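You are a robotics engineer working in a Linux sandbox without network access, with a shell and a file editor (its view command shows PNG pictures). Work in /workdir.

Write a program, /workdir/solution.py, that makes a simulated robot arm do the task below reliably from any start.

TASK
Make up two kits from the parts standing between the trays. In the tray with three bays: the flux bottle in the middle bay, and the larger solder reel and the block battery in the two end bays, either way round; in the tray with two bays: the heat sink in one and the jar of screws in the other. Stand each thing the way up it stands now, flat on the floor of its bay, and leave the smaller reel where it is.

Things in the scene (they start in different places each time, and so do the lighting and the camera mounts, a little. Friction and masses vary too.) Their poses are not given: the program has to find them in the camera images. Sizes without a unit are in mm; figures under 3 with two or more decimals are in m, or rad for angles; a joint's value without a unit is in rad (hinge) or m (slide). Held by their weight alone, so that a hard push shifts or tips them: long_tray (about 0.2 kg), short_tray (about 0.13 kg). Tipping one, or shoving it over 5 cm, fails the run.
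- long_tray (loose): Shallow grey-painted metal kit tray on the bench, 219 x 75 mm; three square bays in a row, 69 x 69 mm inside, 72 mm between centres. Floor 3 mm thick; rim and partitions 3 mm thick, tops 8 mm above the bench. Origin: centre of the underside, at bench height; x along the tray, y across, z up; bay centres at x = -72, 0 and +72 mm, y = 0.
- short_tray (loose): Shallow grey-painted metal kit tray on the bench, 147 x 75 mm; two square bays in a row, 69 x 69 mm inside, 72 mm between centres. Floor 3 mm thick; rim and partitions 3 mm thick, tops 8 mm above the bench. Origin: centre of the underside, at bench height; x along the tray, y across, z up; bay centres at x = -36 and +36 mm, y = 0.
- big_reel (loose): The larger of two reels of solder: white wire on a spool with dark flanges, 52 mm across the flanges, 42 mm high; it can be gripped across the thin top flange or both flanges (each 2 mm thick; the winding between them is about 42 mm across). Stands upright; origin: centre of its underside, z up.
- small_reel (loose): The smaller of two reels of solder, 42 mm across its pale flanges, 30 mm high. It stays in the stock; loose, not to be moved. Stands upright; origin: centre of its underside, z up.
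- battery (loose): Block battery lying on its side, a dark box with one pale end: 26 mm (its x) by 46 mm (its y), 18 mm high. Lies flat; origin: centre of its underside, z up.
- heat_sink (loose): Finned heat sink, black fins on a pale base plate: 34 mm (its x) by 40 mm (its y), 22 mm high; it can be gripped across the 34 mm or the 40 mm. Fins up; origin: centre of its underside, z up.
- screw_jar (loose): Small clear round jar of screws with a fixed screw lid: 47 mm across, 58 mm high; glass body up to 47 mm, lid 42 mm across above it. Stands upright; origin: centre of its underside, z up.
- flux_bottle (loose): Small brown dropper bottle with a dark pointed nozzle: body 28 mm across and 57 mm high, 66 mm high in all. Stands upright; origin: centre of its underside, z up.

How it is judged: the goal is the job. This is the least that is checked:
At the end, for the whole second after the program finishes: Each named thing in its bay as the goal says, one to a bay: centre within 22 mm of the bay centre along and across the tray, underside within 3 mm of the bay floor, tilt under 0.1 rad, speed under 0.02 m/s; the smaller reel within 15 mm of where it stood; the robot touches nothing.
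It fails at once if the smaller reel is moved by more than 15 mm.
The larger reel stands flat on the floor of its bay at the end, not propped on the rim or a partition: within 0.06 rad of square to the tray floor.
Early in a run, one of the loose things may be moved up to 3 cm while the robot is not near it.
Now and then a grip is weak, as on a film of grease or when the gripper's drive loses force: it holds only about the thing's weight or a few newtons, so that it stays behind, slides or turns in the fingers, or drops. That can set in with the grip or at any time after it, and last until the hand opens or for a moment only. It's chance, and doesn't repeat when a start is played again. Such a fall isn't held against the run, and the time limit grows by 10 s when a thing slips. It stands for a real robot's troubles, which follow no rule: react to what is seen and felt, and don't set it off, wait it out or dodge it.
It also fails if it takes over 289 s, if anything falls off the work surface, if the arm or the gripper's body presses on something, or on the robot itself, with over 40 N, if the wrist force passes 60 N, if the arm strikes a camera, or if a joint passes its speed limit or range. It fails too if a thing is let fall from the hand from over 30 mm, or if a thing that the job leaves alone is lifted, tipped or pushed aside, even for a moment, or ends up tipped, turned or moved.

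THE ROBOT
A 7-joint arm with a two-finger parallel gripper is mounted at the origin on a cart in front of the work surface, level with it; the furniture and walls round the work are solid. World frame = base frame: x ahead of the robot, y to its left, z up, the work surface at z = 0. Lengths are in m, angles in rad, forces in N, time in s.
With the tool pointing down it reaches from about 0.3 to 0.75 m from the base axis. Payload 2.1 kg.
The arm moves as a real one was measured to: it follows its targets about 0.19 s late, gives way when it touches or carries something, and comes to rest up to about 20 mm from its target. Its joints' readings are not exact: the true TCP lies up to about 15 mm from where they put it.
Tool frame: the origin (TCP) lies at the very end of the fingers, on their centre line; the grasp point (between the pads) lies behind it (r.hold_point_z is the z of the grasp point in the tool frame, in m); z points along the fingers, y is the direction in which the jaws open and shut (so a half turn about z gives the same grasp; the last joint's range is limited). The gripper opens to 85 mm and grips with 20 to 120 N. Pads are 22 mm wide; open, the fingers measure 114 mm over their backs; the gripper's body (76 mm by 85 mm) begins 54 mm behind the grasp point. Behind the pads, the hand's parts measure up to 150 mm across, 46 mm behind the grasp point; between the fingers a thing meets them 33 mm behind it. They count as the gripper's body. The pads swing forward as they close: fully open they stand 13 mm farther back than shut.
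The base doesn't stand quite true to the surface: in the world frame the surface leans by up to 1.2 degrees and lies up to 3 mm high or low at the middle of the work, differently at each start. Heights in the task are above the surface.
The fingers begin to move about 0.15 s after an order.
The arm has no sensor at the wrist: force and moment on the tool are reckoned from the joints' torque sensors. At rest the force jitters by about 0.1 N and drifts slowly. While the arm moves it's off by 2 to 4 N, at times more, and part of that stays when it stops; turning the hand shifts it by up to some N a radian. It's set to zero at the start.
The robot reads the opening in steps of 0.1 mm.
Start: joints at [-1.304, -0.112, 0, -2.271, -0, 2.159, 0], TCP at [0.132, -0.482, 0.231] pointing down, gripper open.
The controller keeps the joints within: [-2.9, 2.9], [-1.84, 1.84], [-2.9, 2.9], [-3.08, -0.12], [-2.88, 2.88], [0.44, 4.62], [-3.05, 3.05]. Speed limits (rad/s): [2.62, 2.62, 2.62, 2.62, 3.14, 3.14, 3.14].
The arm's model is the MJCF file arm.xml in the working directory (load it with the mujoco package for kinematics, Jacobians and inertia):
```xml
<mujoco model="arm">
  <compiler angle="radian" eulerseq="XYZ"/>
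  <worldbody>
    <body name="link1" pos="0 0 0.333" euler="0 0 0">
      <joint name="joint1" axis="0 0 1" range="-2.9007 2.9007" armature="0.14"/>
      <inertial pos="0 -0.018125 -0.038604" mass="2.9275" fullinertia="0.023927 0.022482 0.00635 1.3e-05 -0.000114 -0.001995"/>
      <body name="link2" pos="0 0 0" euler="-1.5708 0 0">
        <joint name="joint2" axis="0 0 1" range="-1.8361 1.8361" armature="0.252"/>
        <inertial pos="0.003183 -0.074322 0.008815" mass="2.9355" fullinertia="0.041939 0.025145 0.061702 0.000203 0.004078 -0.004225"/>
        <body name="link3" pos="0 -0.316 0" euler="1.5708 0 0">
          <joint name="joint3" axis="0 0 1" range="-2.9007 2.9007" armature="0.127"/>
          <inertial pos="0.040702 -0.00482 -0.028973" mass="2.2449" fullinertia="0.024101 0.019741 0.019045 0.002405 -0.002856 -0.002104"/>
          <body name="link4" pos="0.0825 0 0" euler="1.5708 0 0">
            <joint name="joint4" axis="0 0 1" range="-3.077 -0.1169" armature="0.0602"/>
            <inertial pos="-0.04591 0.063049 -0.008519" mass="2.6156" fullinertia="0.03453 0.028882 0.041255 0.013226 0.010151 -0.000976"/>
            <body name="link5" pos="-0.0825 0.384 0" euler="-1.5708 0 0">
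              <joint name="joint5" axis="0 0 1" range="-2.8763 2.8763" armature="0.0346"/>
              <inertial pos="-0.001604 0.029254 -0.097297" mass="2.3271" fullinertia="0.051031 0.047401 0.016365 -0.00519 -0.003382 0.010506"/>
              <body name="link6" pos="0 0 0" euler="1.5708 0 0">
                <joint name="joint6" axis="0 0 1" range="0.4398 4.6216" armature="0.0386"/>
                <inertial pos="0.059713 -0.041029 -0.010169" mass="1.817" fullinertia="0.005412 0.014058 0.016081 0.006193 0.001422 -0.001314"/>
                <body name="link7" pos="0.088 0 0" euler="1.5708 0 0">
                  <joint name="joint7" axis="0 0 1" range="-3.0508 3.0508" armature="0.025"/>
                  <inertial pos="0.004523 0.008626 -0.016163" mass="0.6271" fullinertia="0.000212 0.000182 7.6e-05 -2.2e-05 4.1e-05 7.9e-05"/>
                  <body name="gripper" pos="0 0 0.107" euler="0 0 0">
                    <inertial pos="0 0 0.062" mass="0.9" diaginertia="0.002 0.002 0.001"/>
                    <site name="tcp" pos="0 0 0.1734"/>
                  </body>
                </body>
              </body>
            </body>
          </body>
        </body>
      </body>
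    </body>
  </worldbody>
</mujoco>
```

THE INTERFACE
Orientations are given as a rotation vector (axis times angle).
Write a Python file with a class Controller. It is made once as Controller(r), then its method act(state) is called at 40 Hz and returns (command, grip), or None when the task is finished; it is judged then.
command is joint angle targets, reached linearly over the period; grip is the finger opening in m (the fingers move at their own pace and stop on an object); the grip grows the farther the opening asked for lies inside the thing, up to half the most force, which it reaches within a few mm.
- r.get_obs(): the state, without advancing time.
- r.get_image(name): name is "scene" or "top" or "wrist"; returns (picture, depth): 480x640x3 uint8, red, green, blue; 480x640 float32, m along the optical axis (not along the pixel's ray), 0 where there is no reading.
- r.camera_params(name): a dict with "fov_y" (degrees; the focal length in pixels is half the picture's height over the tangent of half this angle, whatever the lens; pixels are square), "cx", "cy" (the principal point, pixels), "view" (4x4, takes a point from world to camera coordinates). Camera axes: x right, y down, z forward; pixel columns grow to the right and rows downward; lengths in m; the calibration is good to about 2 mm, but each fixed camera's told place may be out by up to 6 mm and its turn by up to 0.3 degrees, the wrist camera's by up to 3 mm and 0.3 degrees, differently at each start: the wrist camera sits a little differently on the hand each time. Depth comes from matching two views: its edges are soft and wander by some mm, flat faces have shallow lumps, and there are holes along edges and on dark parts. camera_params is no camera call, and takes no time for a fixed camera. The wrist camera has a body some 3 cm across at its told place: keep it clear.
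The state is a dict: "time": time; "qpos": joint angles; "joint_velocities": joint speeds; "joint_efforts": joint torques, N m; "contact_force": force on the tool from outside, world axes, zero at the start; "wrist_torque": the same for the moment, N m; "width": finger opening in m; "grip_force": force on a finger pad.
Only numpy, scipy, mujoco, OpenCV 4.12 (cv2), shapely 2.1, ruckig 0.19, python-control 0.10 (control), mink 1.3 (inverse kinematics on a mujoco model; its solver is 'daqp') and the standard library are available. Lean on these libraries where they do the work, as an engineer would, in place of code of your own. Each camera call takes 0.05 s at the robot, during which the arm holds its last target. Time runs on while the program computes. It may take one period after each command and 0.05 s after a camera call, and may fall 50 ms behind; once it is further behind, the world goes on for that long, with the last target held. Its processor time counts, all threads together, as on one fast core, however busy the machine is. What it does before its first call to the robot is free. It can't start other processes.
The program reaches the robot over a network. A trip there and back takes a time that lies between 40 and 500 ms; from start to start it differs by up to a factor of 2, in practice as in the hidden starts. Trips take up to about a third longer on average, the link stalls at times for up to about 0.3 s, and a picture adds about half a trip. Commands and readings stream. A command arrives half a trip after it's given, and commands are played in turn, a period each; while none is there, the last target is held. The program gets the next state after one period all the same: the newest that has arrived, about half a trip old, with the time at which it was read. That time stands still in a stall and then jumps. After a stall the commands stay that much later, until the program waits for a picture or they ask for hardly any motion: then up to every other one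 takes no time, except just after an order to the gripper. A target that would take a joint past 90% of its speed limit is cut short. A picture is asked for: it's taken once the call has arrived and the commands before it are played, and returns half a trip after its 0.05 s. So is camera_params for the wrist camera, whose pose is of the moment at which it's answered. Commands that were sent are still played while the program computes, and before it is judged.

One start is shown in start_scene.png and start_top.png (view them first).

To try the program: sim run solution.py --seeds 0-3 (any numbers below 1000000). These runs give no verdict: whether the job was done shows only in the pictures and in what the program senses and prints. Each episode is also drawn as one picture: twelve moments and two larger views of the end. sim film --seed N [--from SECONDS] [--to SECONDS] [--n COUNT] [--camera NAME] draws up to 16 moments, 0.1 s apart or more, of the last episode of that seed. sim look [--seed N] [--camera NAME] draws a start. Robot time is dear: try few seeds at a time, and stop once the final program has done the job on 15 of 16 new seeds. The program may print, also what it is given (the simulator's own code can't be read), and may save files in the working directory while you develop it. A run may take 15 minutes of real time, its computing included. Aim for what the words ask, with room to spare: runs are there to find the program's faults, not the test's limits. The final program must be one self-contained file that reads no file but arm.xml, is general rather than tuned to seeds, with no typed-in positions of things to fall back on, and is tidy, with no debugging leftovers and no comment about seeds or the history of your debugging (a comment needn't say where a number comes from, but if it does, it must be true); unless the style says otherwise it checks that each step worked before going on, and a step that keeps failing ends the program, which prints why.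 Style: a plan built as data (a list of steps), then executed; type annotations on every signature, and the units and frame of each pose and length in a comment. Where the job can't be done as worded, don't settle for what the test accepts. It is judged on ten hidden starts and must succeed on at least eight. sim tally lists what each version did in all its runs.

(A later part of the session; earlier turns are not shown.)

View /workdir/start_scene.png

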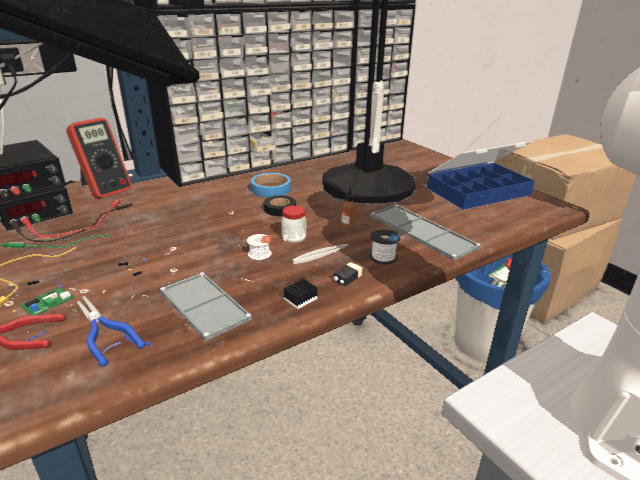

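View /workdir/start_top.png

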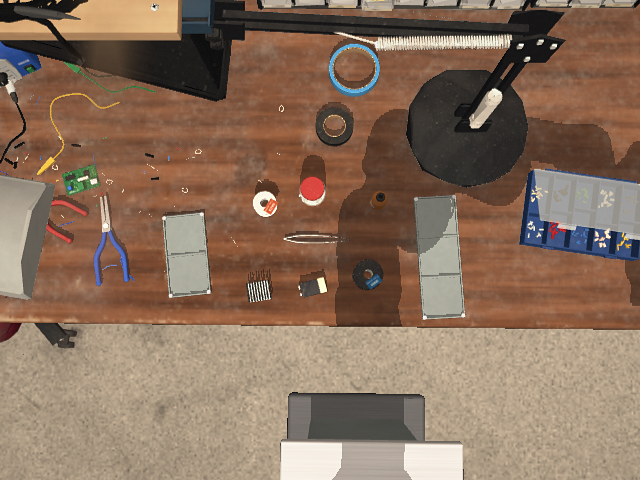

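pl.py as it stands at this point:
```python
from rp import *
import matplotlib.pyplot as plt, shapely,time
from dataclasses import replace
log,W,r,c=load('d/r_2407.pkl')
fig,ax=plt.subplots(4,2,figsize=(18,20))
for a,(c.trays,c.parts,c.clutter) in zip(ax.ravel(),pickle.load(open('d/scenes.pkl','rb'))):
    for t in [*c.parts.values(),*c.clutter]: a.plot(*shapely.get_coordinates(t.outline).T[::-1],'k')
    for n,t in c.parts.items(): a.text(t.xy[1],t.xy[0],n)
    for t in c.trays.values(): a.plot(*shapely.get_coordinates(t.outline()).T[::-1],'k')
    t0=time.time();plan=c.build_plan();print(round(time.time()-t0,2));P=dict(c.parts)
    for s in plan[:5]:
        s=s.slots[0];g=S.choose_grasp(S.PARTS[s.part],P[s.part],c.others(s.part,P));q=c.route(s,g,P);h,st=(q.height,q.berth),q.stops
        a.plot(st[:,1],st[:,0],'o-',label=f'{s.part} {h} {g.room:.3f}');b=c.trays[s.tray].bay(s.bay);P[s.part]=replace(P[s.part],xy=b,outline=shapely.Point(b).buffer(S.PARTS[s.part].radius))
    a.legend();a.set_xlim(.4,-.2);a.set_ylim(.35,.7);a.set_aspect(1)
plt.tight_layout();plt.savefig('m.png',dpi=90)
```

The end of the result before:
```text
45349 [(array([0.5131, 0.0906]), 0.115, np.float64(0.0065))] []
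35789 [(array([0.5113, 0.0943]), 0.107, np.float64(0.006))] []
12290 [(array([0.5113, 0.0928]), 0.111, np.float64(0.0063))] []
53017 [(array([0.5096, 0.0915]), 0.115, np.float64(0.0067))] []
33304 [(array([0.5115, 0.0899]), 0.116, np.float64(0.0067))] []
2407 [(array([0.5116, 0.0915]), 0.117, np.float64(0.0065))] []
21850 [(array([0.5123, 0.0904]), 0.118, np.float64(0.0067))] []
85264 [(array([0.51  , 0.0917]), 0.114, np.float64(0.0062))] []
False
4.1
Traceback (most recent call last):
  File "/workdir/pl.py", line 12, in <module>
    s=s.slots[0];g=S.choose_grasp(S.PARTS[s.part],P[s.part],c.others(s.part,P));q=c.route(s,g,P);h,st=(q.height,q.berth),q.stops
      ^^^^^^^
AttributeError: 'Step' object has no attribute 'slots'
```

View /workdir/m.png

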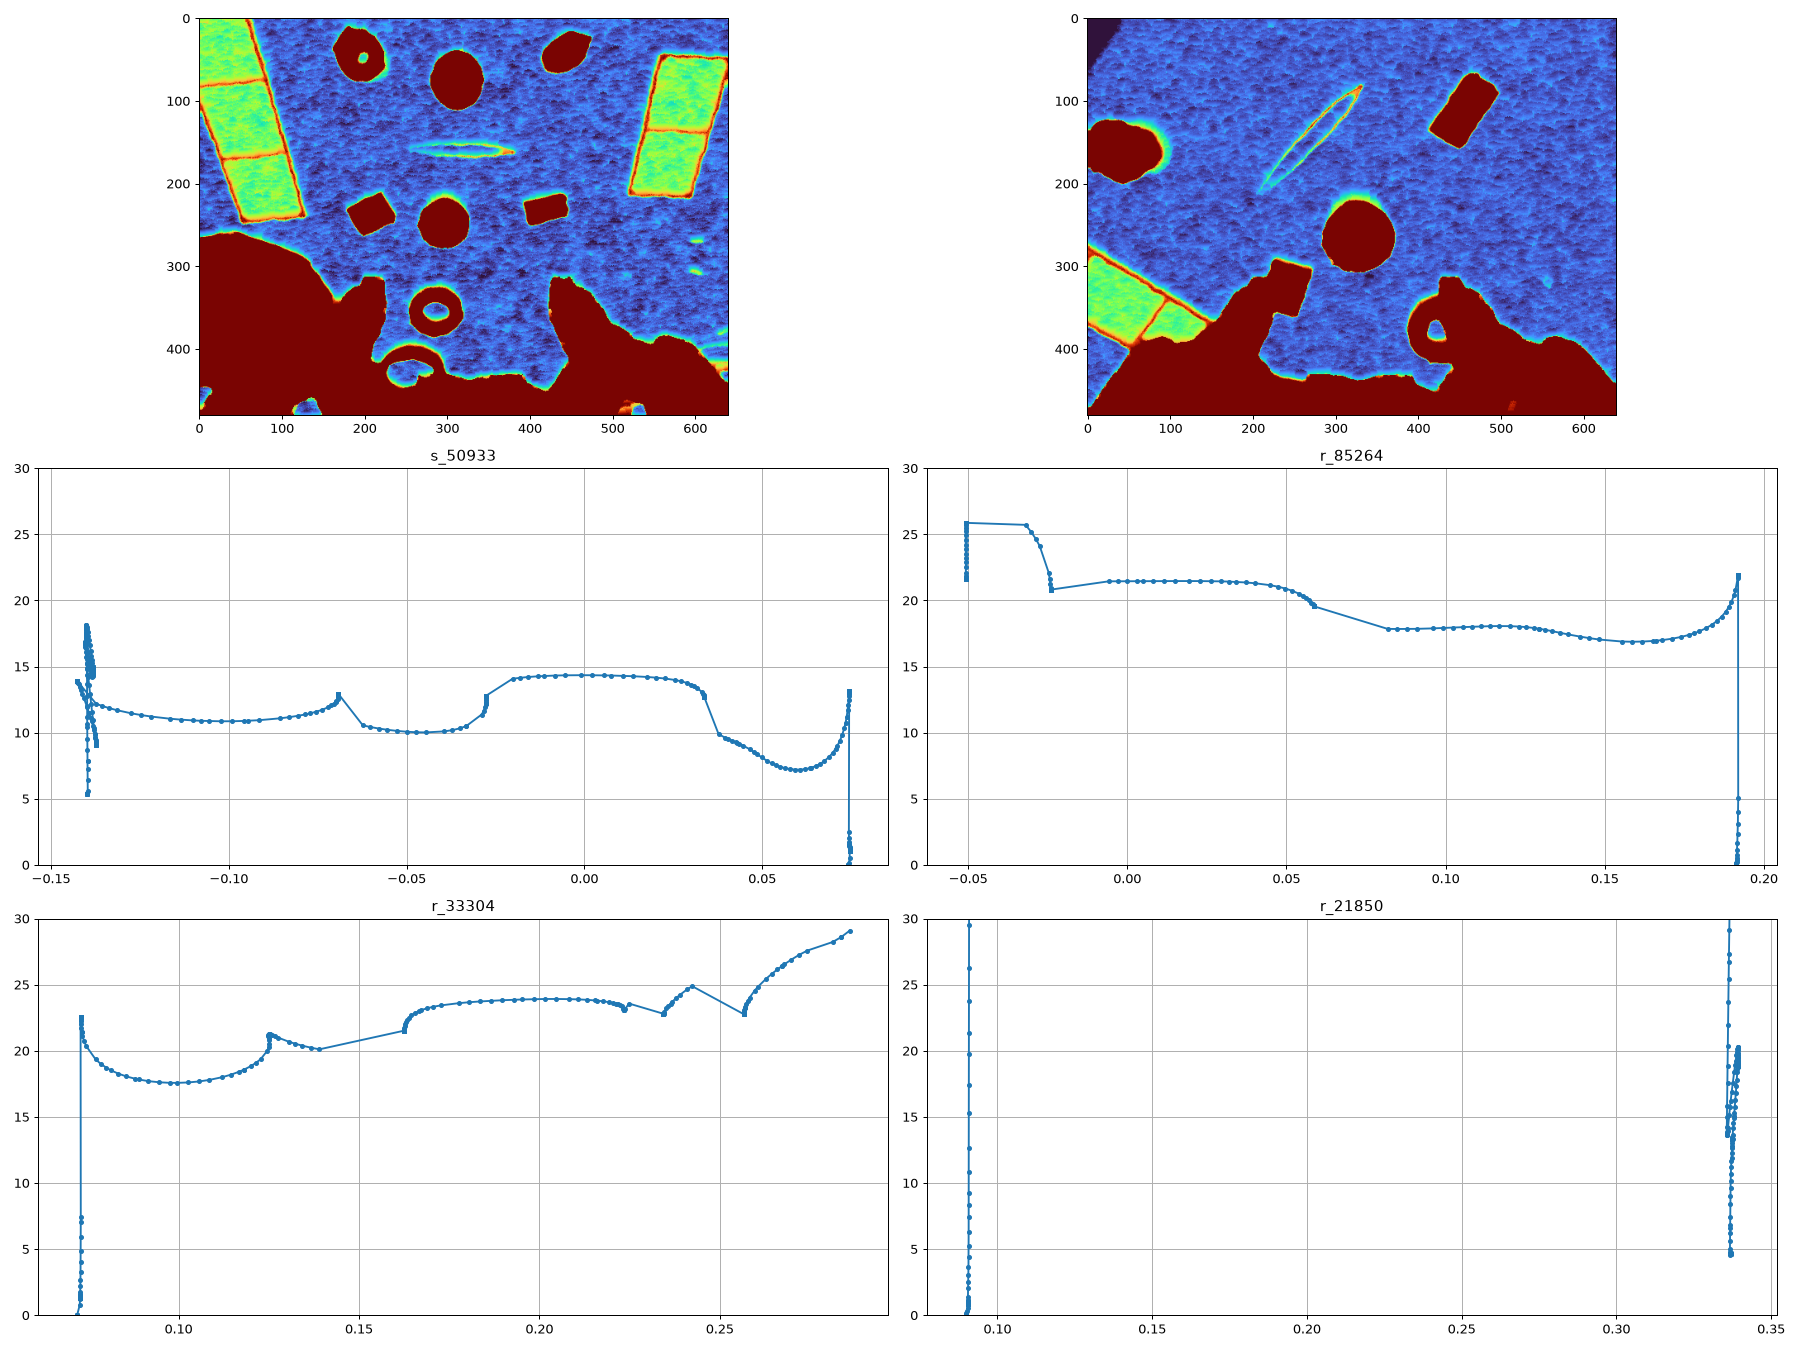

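```bash
cd /workdir; sed -i 's/s.slots\[0\]/s.subject/; s/(q.height,q.berth)/(q.height,q.berth,q.passes_over)/' pl.py; python pl.py
```

View /workdir/m.png

```text
3.68
4.06
3.07
4.81
5.14
4.59
3.87
4.69
```

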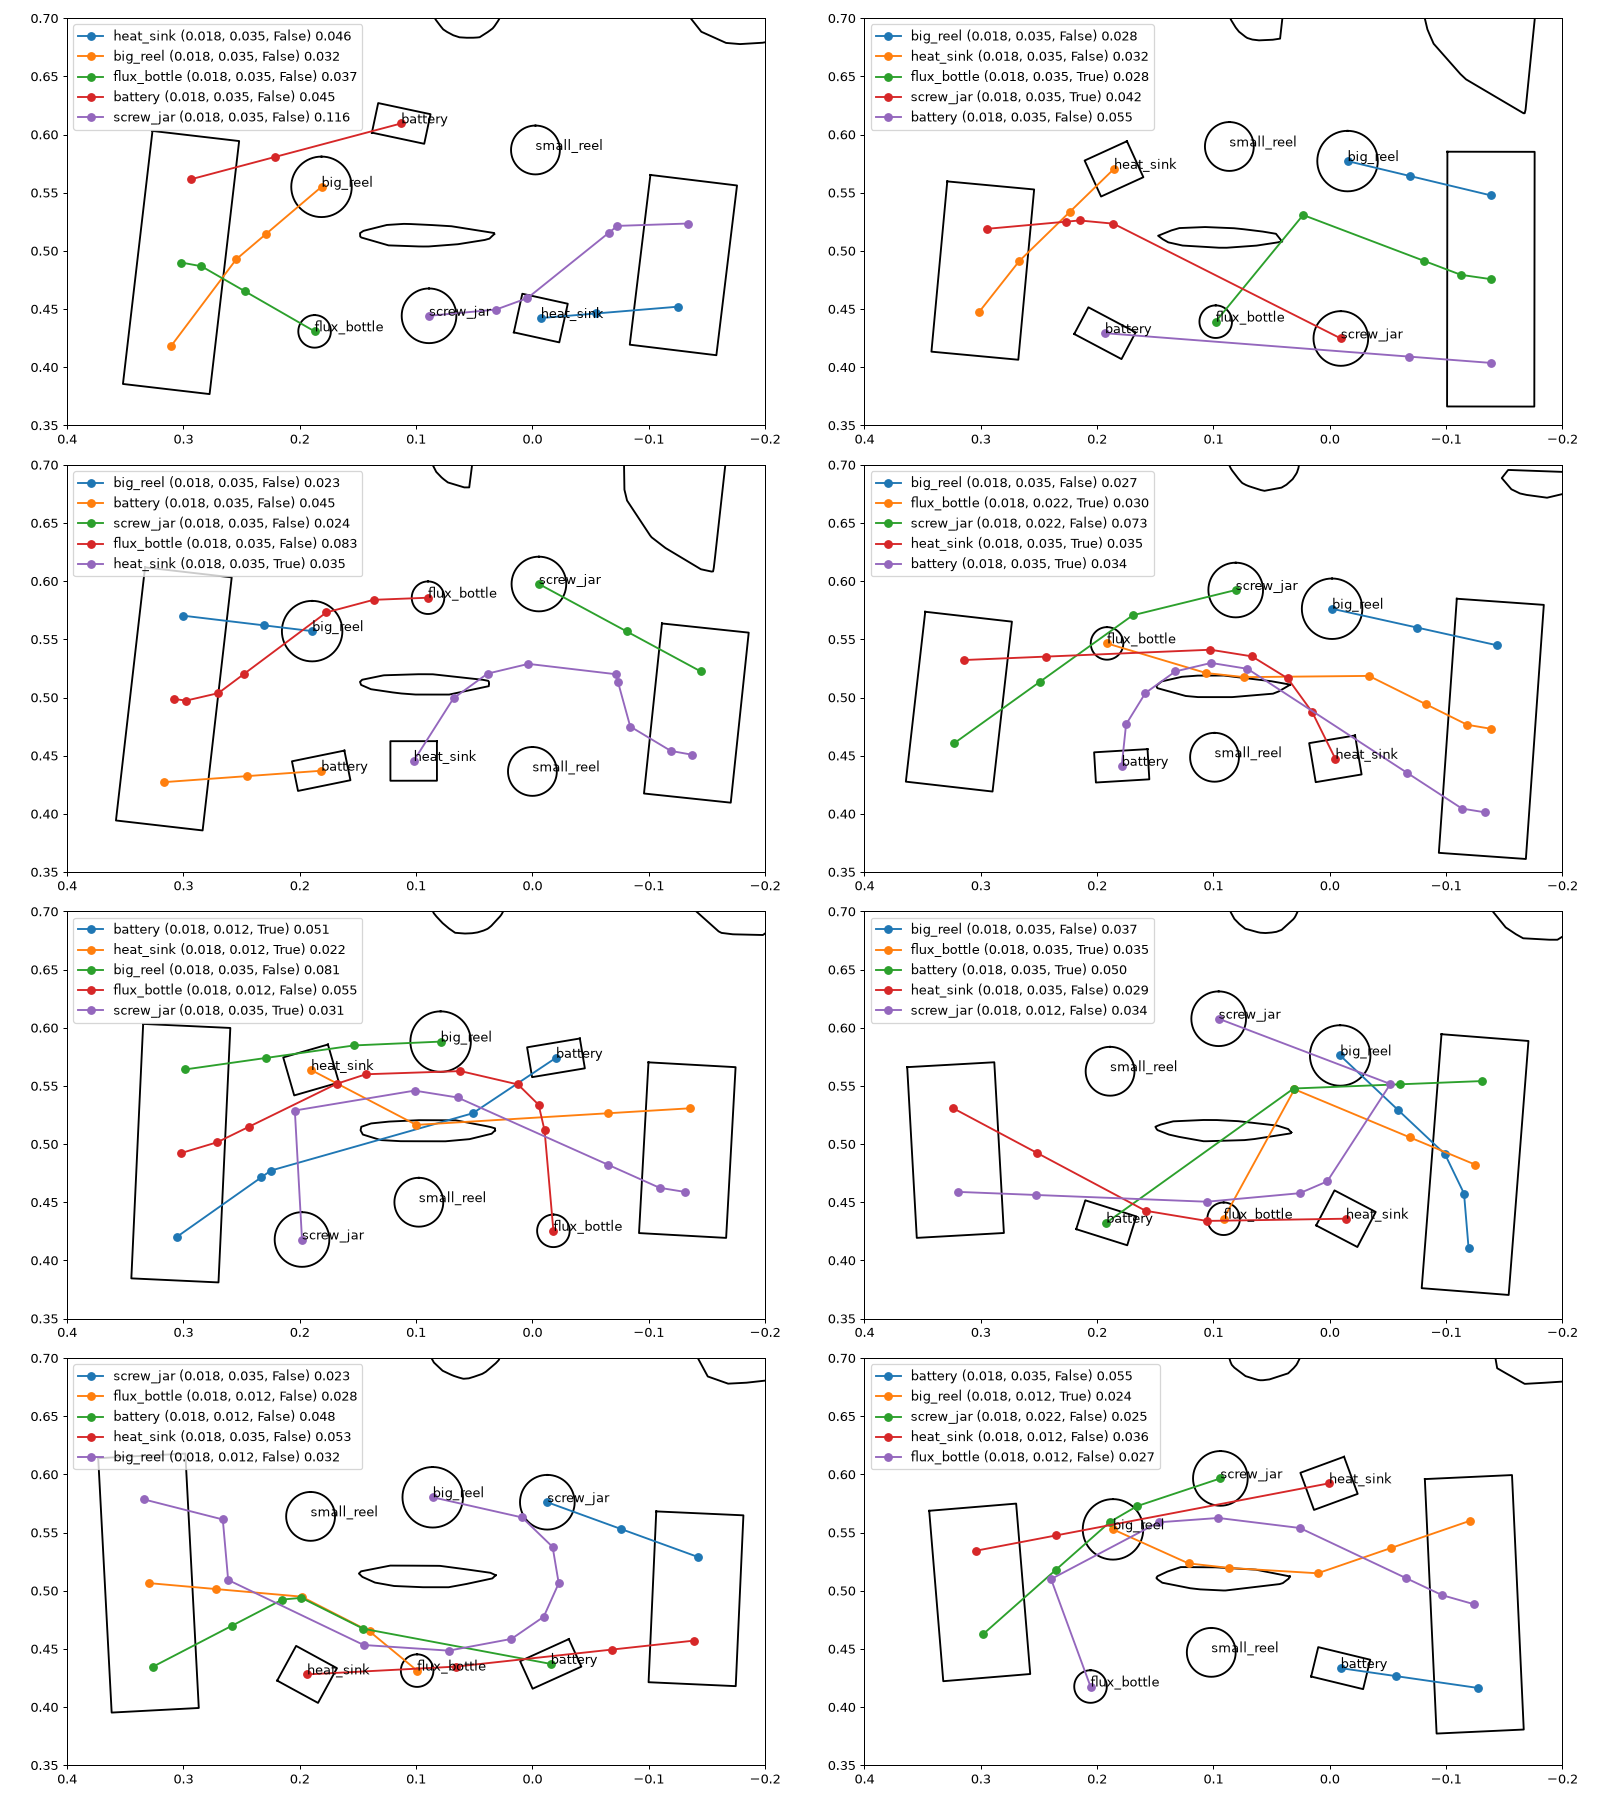

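```bash
cd /workdir; python - <<'E'
import ast
t=ast.parse(open('solution.py').read())
for f in ast.walk(t):
    if isinstance(f,ast.FunctionDef):
        assert f.returns and all(a.annotation or a.arg=='self' for a in f.args.args),f.name
        if open('solution.py').read().count(f.name)<2: print('unused',f.name)
E
awk 'length>106' solution.py; md5sum solution.py; sim run solution.py --seeds 200-207 > r3.txt; grep -Ev " is in bay|checked|printed|drawn" r3.txt; sim tally | tail -1
```

```text
5756464b414aa842370f2d4325be29e7  solution.py
seed 200: ran (169.34 s, 6.13 s of it while the program computed)
  peaks (forces smoothed over 0.04 s; joint_speed as a share of its limit): {'wrist_N': 9.38, 'joint_speed': 0.4}
    [166.7 s] both kits are made up
seed 201: ran (180.38 s, 5.52 s of it while the program computed)
  peaks (forces smoothed over 0.04 s; joint_speed as a share of its limit): {'wrist_N': 7.04, 'joint_speed': 0.42}
    [177.8 s] both kits are made up
seed 202: ran (176.16 s, 5.67 s of it while the program computed)
  peaks (forces smoothed over 0.04 s; joint_speed as a share of its limit): {'wrist_N': 6.19, 'joint_speed': 0.45}
    [173.5 s] both kits are made up
seed 203: ran (155.15 s, 4.34 s of it while the program computed)
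  peaks (forces smoothed over 0.04 s; joint_speed as a share of its limit): {'wrist_N': 9.38, 'joint_speed': 0.38}
    [152.5 s] both kits are made up
seed 204: ran (184.97 s, 6.14 s of it while the program computed)
  peaks (forces smoothed over 0.04 s; joint_speed as a share of its limit): {'wrist_N': 6.55, 'joint_speed': 0.44}
    [182.3 s] both kits are made up
seed 205: ran (164.72 s, 4.82 s of it while the program computed)
  peaks (forces smoothed over 0.04 s; joint_speed as a share of its limit): {'wrist_N': 6.81, 'joint_speed': 0.4}
    [162.3 s] both kits are made up
seed 206: ran (174.63 s, 5.64 s of it while the program computed)
  peaks (forces smoothed over 0.04 s; joint_speed as a share of its limit): {'wrist_N': 7.24, 'joint_speed': 0.43}
    [172.0 s] both kits are made up
seed 207: ran (172.47 s, 5.11 s of it while the program computed)
  peaks (forces smoothed over 0.04 s; joint_speed as a share of its limit): {'wrist_N': 7.0, 'joint_speed': 0.43}
    [ 29.4 s] heat_sink, attempt 1: it slipped out of the jaws
    [169.9 s] both kits are made up
8 run
version 7, solution.py as it stands: 8 runs, on seeds 200-207; peak wrist force 9 N, highest fall 0 mm, largest shift of a thing to be left alone 0 mm
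```

```bash
cd /workdir; sim run solution.py --seeds 208-215 > r4.txt; grep -Ev " is in bay|checked|printed|drawn" r4.txt; sim tally | tail -1; python - <<'E'
import re,cv2,glob,numpy as np
t=open('r3.txt').read()+open('r4.txt').read()
for n in 'big_reel battery heat_sink screw_jar flux_bottle'.split():
    a=np.array(re.findall(rf'checked {n}: (\S+), (\S+) mm.*top (\S+)',t),float);print(n,len(a),abs(a[:,:2]).max(),a[:,2].min(),a[:,2].max())
print(re.findall(r'upright, (\S+)',t))
I=[]
for s in range(200,216):
    i=cv2.imread(glob.glob(f'pics/film_*_{s}.png')[0])[675:][:270,:600]
    i=(255*(i/255)**.7).astype('u1');cv2.putText(i,str(s),(260,260),0,1,(0,255,255),2);I.append(cv2.resize(i,None,fx=.83,fy=.83,interpolation=cv2.INTER_AREA))
cv2.imwrite('m.png',np.vstack([np.hstack(I[k:k+4]) for k in range(0,16,4)]))
E
```

View /workdir/m.png

```text
seed 208: ran (159.91 s, 5.52 s of it while the program computed)
  peaks (forces smoothed over 0.04 s; joint_speed as a share of its limit): {'wrist_N': 6.87, 'joint_speed': 0.48}
    [157.5 s] both kits are made up
seed 209: ran (164.17 s, 5.86 s of it while the program computed)
  peaks (forces smoothed over 0.04 s; joint_speed as a share of its limit): {'wrist_N': 6.12, 'joint_speed': 0.48}
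    [161.8 s] both kits are made up
seed 210: ran (169.72 s, 5.62 s of it while the program computed)
  peaks (forces smoothed over 0.04 s; joint_speed as a share of its limit): {'wrist_N': 5.96, 'joint_speed': 0.41}
    [167.2 s] both kits are made up
seed 211: ran (184.3 s, 5.58 s of it while the program computed)
  peaks (forces smoothed over 0.04 s; joint_speed as a share of its limit): {'wrist_N': 5.54, 'joint_speed': 0.43}
    [114.1 s] heat_sink, attempt 1: it slipped out of the jaws
    [181.7 s] both kits are made up
seed 212: ran (170.97 s, 5.62 s of it while the program computed)
  peaks (forces smoothed over 0.04 s; joint_speed as a share of its limit): {'wrist_N': 7.32, 'joint_speed': 0.43}
    [ 26.3 s] screw_jar, attempt 1: it slipped out of the jaws
    [115.3 s] flux_bottle, attempt 1: the grip gave way
    [168.6 s] both kits are made up
seed 213: ran (186.52 s, 6.17 s of it while the program computed)
  peaks (forces smoothed over 0.04 s; joint_speed as a share of its limit): {'wrist_N': 6.89, 'joint_speed': 0.47}
    [154.7 s] heat_sink, attempt 1: the grip gave way
    [183.8 s] both kits are made up
seed 214: ran (159.67 s, 4.43 s of it while the program computed)
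  peaks (forces smoothed over 0.04 s; joint_speed as a share of its limit): {'wrist_N': 9.25, 'joint_speed': 0.45}
    [ 94.8 s] heat_sink, attempt 1: the grip gave way
    [130.8 s] flux_bottle, attempt 1: the grip gave way
    [157.4 s] both kits are made up
seed 215: ran (166.08 s, 5.51 s of it while the program computed)
  peaks (forces smoothed over 0.04 s; joint_speed as a share of its limit): {'wrist_N': 8.72, 'joint_speed': 0.36}
    [163.6 s] both kits are made up
8 run
version 7, solution.py as it stands: 16 runs, on seeds 200-215; peak wrist force 9 N, highest fall 0 mm, largest shift of a thing to be left alone 0 mm
big_reel 16 4.3 45.0 45.4
battery 16 6.5 20.3 20.6
heat_sink 16 4.1 20.7 23.8
screw_jar 16 2.7 60.3 60.9
flux_bottle 16 3.0 69.0 70.0
['0.3', '0.5', '0.7', '2.3', '1.4', '1.1', '0.6', '2.6', '0.3', '0.6', '0.6', '0.7', '1.6', '0.9', '0.9', '0.7']
```

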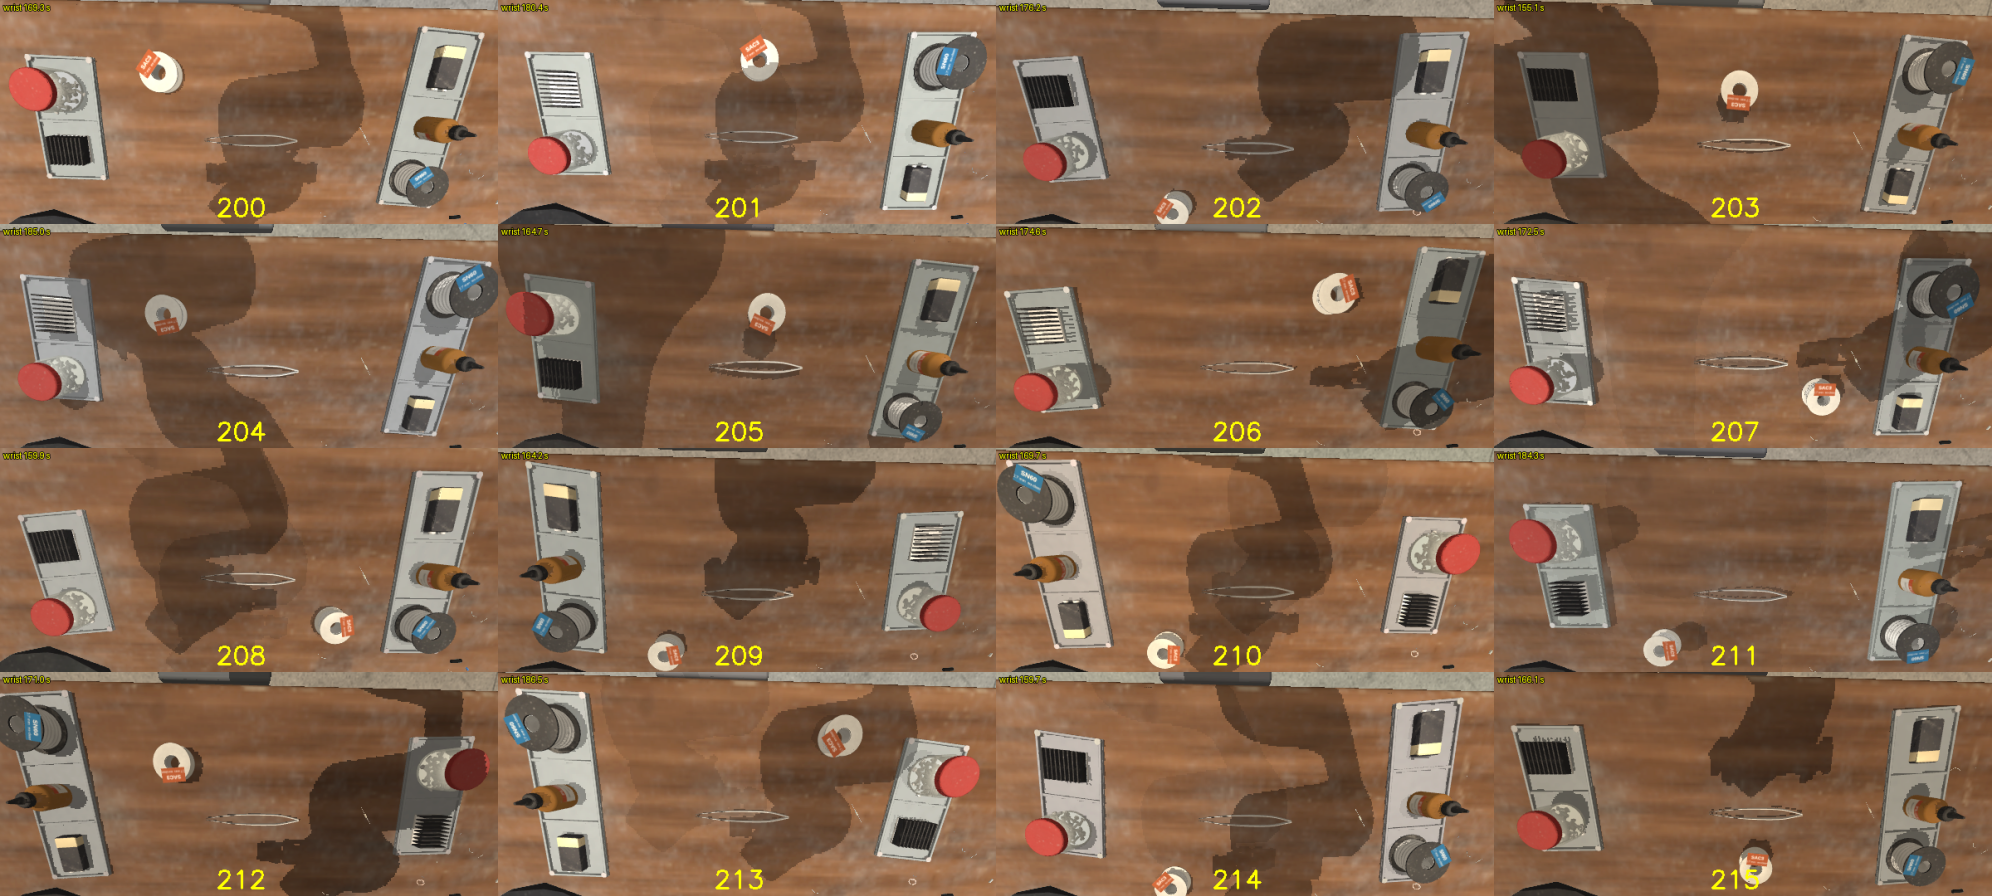

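```bash
cd /workdir; rm -rf d __pycache__ a.py dbg.py dbg_tail.py ed.py id.py inj.py inj_tail.py off.py p0.py p1.py pl.py rp.py u.py v6.py m.png m2.png r[1-4].txt; md5sum solution.py; ls
```

```text
5756464b414aa842370f2d4325be29e7  solution.py
arm.xml
pics
solution.py
start_scene.png
start_top.png
```

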